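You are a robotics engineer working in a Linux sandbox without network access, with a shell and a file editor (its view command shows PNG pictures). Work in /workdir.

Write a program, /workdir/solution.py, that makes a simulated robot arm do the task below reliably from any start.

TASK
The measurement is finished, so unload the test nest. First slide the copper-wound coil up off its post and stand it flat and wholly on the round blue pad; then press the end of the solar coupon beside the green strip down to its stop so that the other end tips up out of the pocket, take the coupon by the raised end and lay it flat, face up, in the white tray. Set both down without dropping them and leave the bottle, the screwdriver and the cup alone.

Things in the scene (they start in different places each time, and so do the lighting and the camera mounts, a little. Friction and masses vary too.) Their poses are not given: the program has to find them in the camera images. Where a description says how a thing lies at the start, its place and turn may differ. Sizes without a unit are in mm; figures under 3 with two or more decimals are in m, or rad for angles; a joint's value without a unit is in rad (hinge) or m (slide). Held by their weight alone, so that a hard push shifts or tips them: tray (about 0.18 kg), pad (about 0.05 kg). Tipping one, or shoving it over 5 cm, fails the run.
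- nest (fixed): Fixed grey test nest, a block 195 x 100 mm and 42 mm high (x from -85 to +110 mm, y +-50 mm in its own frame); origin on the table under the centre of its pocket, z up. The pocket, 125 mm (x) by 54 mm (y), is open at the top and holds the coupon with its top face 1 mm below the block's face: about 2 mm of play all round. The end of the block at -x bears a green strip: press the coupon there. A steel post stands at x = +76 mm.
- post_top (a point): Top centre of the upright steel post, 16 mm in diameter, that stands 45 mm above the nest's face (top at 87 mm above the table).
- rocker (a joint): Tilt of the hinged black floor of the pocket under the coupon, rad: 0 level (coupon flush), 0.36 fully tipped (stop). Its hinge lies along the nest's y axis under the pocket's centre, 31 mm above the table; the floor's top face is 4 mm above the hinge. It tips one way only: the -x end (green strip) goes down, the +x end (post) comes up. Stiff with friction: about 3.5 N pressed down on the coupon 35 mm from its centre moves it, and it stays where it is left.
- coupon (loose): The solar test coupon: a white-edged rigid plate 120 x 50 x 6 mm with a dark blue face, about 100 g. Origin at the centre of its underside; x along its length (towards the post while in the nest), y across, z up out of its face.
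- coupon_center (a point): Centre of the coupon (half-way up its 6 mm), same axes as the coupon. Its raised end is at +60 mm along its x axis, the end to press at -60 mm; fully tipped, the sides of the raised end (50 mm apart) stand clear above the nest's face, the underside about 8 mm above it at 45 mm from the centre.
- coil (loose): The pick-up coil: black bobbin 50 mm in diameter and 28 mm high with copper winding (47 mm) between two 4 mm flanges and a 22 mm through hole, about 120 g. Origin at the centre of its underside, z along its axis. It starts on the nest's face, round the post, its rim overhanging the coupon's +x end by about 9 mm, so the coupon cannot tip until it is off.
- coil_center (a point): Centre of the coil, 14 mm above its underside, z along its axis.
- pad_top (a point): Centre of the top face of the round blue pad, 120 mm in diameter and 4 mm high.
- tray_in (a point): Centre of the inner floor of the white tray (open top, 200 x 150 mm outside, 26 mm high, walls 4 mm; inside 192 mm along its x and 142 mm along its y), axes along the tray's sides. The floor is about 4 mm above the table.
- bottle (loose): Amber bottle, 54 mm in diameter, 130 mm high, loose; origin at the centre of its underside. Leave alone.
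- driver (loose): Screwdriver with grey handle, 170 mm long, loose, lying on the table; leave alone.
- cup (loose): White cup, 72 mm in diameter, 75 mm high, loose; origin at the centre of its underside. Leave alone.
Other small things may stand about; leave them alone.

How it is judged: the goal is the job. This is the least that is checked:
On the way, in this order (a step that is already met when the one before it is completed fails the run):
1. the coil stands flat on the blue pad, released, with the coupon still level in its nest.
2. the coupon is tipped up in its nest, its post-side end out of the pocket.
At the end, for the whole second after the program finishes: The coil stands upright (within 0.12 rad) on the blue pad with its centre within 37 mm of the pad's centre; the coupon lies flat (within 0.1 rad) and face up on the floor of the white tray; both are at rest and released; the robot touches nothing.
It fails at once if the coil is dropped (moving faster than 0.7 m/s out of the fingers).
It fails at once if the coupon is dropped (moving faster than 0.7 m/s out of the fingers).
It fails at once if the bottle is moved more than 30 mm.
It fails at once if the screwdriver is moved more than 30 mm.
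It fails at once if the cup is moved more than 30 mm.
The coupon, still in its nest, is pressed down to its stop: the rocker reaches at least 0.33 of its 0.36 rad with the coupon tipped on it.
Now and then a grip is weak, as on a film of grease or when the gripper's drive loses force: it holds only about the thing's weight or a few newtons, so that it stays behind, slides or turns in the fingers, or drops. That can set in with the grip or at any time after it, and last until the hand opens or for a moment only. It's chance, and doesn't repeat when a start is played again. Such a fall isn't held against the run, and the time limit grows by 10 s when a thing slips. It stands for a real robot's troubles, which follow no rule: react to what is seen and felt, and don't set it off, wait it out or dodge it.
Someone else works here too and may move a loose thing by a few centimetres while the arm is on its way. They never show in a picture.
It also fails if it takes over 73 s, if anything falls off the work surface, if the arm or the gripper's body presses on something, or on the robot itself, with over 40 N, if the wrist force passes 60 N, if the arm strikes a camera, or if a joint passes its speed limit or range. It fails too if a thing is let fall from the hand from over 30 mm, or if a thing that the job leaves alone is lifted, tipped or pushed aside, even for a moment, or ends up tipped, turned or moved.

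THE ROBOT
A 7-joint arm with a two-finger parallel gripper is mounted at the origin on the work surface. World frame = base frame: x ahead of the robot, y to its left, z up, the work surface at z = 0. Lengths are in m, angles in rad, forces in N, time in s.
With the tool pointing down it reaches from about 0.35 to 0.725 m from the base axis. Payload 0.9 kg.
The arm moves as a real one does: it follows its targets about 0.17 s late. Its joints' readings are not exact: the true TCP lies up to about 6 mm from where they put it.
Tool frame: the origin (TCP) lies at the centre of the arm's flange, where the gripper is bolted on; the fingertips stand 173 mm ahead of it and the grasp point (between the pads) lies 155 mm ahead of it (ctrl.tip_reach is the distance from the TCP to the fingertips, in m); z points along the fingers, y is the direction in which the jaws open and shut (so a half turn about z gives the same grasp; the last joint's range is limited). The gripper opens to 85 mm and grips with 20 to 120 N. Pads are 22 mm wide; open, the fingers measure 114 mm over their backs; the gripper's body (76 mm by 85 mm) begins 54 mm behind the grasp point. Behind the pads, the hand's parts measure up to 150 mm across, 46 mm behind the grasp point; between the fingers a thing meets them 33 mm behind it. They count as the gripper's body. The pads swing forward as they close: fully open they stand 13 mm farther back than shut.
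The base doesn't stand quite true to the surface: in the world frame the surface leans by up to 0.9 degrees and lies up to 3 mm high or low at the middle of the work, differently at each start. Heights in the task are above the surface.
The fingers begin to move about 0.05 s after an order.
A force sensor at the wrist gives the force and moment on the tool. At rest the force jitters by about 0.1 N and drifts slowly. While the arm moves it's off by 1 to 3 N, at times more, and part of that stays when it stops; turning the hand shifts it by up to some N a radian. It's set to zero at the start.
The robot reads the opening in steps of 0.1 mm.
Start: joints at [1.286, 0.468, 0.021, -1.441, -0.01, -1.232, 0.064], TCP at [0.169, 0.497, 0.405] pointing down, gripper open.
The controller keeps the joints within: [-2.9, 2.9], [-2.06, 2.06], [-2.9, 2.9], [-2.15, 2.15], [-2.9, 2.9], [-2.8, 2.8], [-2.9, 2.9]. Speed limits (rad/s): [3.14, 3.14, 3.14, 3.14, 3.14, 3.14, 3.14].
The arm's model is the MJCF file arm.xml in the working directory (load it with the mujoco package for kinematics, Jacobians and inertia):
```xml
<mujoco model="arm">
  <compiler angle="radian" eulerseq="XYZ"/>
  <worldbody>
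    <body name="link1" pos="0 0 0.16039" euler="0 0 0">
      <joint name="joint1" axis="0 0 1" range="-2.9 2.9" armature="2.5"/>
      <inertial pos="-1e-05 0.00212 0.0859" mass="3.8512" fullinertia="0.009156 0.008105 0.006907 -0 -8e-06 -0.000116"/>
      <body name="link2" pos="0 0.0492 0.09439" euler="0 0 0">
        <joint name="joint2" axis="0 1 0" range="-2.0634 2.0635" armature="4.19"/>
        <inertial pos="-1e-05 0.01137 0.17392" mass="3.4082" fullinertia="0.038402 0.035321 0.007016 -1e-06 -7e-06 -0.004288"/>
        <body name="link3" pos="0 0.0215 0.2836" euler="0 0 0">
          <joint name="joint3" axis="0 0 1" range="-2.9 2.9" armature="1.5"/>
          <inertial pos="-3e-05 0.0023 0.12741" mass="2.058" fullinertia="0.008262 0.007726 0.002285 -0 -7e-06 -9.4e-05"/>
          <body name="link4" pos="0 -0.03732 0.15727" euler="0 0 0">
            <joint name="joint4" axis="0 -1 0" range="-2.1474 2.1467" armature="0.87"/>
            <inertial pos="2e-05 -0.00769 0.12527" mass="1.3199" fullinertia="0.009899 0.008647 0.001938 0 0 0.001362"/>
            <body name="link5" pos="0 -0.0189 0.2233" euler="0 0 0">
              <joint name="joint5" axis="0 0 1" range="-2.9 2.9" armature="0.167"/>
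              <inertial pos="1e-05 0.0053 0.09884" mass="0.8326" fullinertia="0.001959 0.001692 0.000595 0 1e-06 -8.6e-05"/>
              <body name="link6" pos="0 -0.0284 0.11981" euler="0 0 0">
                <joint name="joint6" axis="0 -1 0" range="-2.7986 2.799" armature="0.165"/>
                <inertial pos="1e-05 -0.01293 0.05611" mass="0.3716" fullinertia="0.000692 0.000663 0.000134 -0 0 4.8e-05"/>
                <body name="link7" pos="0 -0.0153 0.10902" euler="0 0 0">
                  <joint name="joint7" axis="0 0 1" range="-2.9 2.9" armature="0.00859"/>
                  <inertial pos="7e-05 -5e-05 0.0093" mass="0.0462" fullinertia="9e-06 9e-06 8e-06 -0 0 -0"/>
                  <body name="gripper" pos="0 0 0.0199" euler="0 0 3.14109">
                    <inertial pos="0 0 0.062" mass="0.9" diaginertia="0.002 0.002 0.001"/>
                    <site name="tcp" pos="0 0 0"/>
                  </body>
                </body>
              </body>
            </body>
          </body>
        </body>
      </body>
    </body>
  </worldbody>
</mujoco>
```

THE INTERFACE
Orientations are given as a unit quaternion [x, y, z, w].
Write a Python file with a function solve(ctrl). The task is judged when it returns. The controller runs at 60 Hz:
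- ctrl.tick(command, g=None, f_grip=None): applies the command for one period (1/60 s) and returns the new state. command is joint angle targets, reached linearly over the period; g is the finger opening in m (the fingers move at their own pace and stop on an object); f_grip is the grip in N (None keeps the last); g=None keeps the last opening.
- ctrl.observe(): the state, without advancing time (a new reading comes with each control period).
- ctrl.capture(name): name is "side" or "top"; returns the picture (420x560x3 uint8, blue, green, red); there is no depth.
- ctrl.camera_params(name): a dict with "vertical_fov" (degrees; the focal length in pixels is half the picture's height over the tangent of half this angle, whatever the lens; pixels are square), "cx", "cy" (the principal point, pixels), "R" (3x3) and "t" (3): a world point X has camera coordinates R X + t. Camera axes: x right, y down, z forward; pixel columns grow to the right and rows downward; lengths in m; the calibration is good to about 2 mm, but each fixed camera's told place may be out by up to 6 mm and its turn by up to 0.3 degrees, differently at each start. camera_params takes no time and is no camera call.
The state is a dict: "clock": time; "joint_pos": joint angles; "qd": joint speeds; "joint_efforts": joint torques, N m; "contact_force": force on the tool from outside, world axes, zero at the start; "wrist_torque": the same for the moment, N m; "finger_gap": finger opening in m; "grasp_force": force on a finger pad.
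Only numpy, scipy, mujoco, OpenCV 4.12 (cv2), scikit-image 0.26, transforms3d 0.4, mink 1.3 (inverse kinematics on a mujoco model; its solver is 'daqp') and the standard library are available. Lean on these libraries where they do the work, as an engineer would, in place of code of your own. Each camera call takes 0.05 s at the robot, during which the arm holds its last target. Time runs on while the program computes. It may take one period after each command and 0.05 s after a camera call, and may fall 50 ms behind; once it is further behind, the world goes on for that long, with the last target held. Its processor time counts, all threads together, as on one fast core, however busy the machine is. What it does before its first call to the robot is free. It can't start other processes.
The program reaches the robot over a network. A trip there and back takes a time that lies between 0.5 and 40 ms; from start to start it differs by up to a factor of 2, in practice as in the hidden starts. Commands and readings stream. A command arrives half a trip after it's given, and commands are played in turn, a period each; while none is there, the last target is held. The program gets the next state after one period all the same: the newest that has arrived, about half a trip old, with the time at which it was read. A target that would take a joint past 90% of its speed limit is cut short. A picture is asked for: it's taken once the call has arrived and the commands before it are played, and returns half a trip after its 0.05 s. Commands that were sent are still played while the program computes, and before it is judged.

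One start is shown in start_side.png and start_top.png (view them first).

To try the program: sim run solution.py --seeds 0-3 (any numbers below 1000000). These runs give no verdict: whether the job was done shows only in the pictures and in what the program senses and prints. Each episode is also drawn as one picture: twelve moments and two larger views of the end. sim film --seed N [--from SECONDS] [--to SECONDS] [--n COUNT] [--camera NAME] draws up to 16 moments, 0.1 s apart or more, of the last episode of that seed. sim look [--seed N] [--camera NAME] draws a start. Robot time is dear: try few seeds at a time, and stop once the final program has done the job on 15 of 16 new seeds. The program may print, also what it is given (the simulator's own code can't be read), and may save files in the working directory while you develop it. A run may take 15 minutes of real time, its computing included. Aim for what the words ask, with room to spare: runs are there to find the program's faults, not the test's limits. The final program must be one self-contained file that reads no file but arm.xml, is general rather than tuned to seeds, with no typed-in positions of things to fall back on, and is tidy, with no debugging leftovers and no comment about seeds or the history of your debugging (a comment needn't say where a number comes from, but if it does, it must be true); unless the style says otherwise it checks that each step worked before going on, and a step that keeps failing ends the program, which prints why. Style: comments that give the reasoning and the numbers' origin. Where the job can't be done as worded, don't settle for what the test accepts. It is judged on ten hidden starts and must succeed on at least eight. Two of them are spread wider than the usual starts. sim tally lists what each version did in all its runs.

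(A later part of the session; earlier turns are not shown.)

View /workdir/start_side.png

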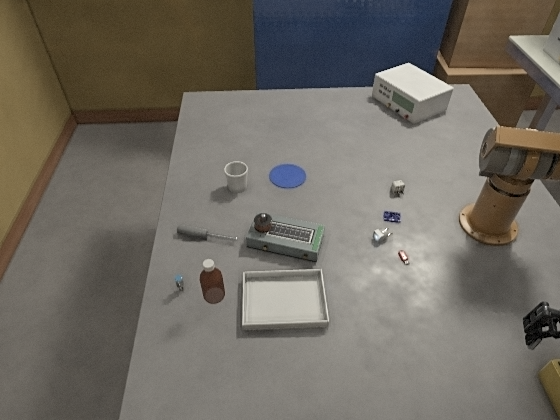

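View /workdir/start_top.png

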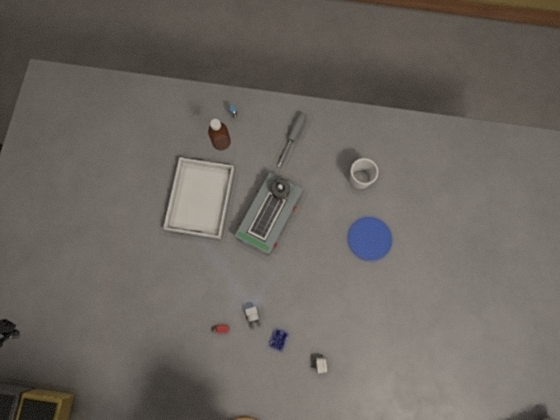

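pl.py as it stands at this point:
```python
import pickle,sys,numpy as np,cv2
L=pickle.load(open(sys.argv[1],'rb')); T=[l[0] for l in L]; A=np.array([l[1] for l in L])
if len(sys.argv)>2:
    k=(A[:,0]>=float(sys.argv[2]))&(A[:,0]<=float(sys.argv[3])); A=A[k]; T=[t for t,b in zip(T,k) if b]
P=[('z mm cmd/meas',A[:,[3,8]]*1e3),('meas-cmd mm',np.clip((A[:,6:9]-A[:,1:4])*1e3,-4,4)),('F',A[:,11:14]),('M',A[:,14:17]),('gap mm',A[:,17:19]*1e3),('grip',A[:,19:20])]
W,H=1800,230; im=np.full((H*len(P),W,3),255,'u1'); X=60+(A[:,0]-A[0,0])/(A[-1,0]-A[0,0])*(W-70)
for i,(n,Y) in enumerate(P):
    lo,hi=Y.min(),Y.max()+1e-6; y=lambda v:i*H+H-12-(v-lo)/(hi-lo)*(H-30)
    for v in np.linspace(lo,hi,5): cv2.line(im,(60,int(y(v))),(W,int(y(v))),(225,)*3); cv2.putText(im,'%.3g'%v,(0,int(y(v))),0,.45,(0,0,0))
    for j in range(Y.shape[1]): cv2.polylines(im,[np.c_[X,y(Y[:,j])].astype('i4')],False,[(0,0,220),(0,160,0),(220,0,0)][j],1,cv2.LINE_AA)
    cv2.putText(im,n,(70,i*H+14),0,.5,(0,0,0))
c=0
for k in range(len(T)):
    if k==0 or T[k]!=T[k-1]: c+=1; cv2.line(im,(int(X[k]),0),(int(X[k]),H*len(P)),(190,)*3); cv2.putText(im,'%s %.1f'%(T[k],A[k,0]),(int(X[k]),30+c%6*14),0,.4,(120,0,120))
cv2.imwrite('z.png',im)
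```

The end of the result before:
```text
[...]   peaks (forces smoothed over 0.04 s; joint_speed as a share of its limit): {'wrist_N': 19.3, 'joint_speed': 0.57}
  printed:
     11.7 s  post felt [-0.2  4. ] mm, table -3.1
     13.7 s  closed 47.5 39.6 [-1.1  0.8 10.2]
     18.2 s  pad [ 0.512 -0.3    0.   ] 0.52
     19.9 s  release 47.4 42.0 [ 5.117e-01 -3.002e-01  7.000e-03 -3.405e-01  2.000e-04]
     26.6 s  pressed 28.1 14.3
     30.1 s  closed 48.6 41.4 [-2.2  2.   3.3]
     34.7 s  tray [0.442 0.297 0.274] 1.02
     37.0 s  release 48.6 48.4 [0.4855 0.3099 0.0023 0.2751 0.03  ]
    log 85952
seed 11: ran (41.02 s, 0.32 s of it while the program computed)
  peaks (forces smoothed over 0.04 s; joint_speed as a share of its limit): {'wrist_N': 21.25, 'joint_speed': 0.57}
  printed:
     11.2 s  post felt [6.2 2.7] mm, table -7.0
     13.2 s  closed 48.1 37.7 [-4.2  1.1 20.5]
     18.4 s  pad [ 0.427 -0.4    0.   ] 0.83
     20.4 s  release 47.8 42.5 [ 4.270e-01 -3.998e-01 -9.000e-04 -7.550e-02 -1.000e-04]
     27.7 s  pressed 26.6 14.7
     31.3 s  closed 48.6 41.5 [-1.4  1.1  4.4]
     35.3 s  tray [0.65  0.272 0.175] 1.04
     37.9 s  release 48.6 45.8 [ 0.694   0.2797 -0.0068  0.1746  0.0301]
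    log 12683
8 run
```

```bash
cd /workdir; python pl.py logs/l22755.pkl 12.5 39; cp z.png z1.png; python pl.py logs/l68495.pkl 12 39; sim film --seed 5 --from 13 --to 20 --n 8
```

View /workdir/z1.png

View /workdir/z.png

```text
picture: /workdir/pics/part_0_5.png
```

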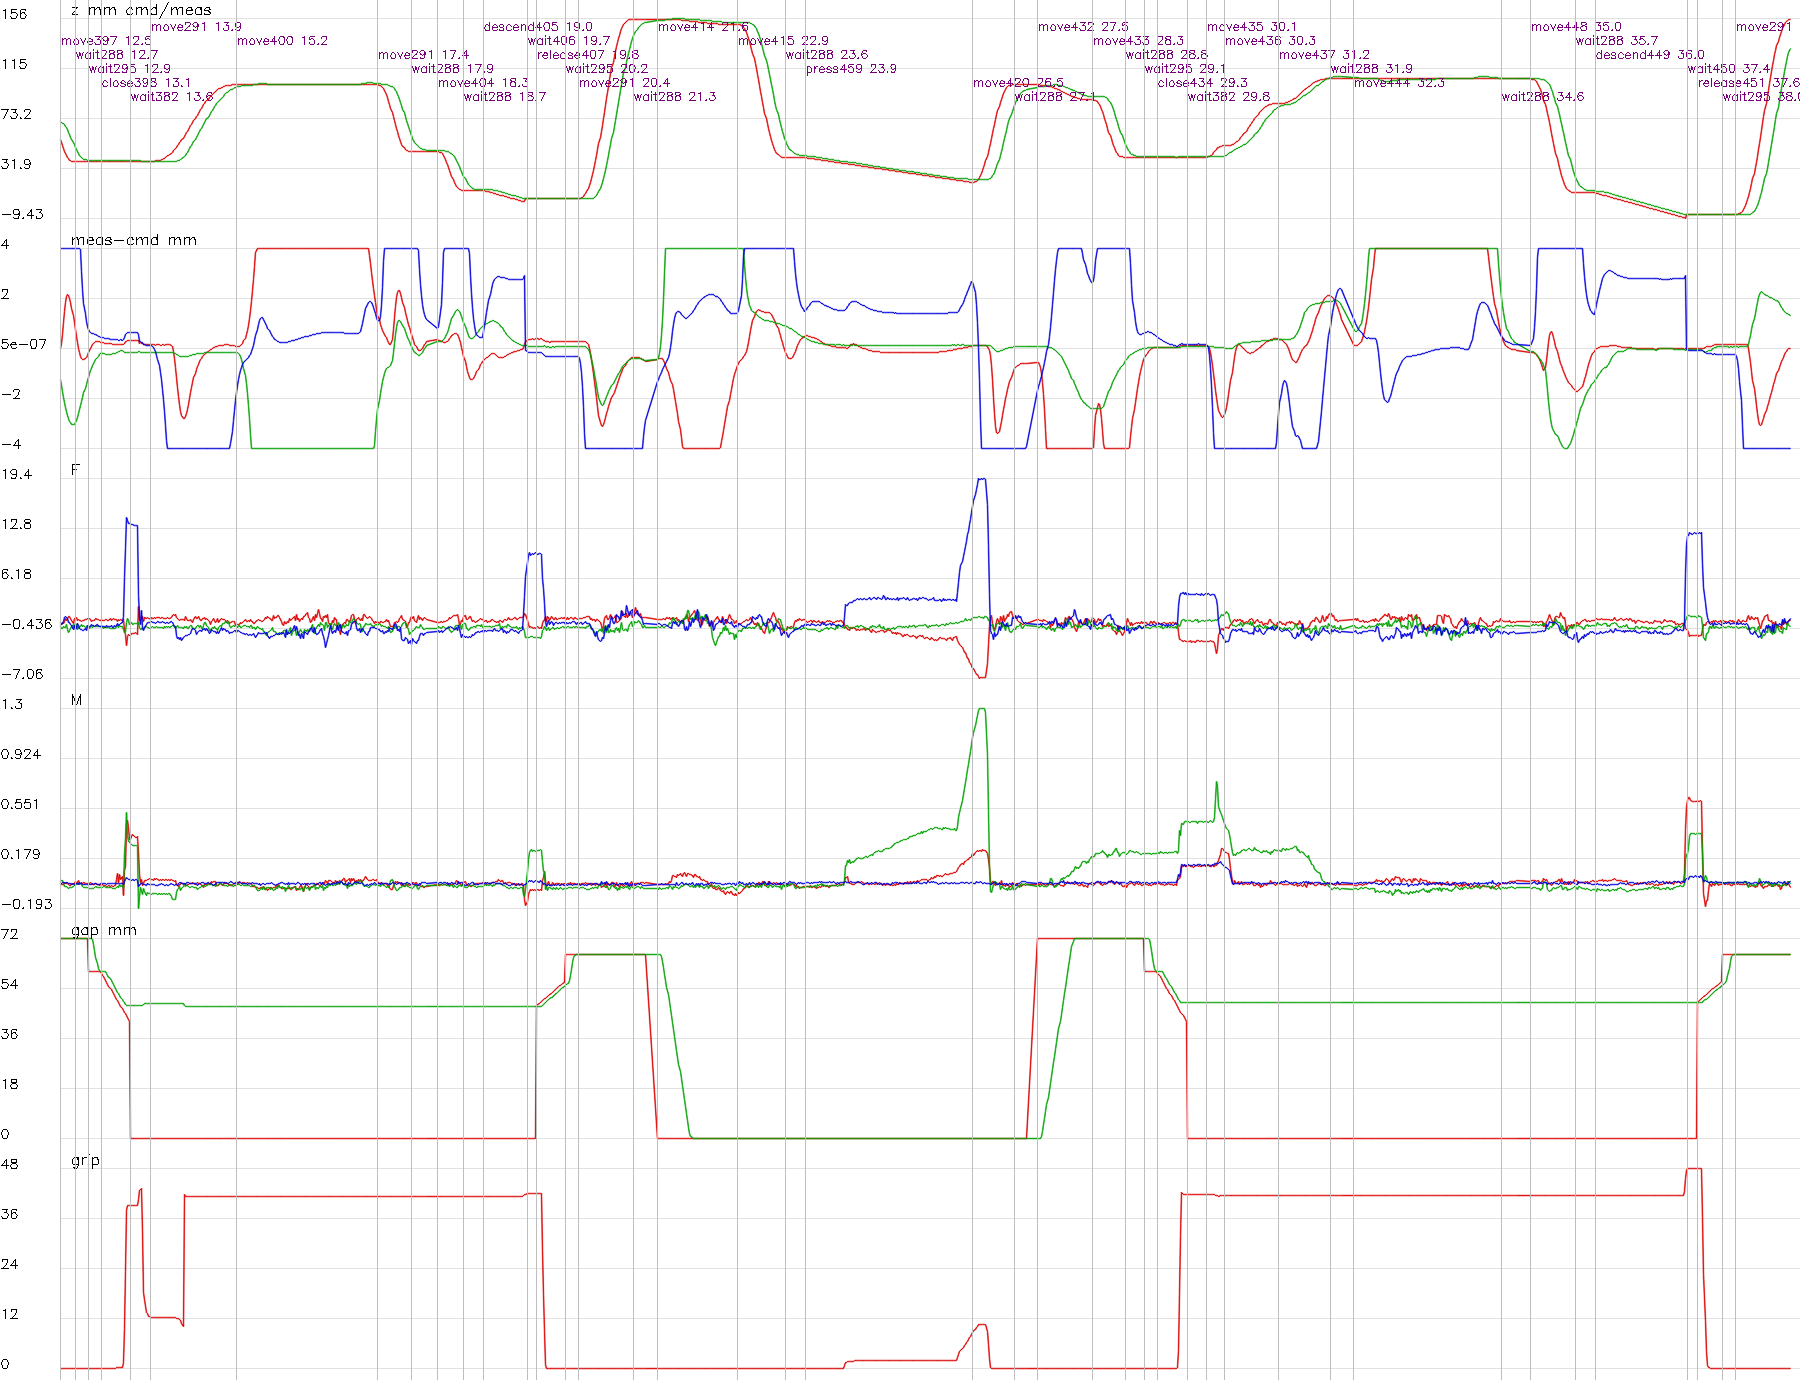

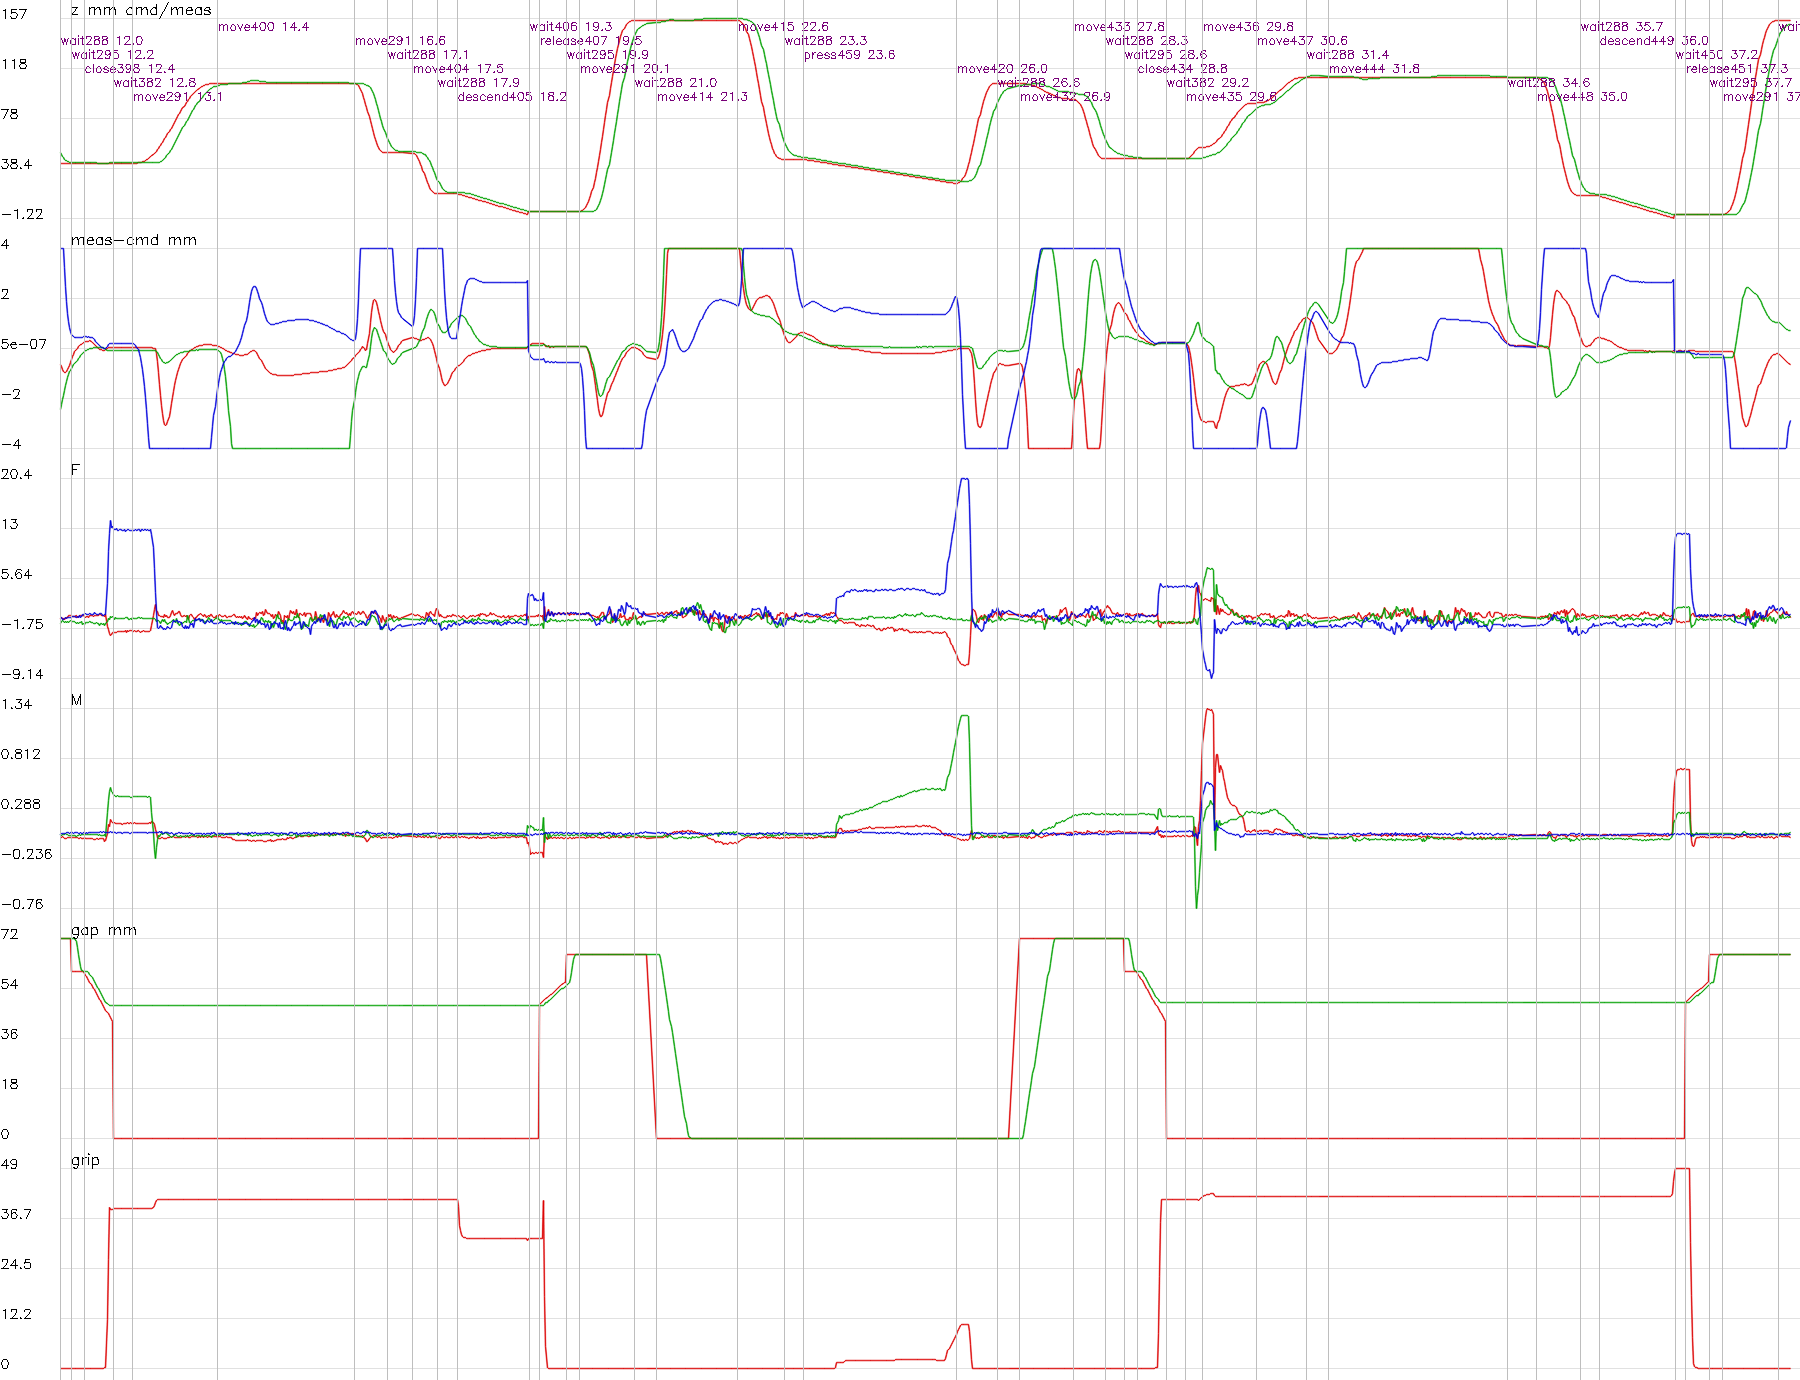

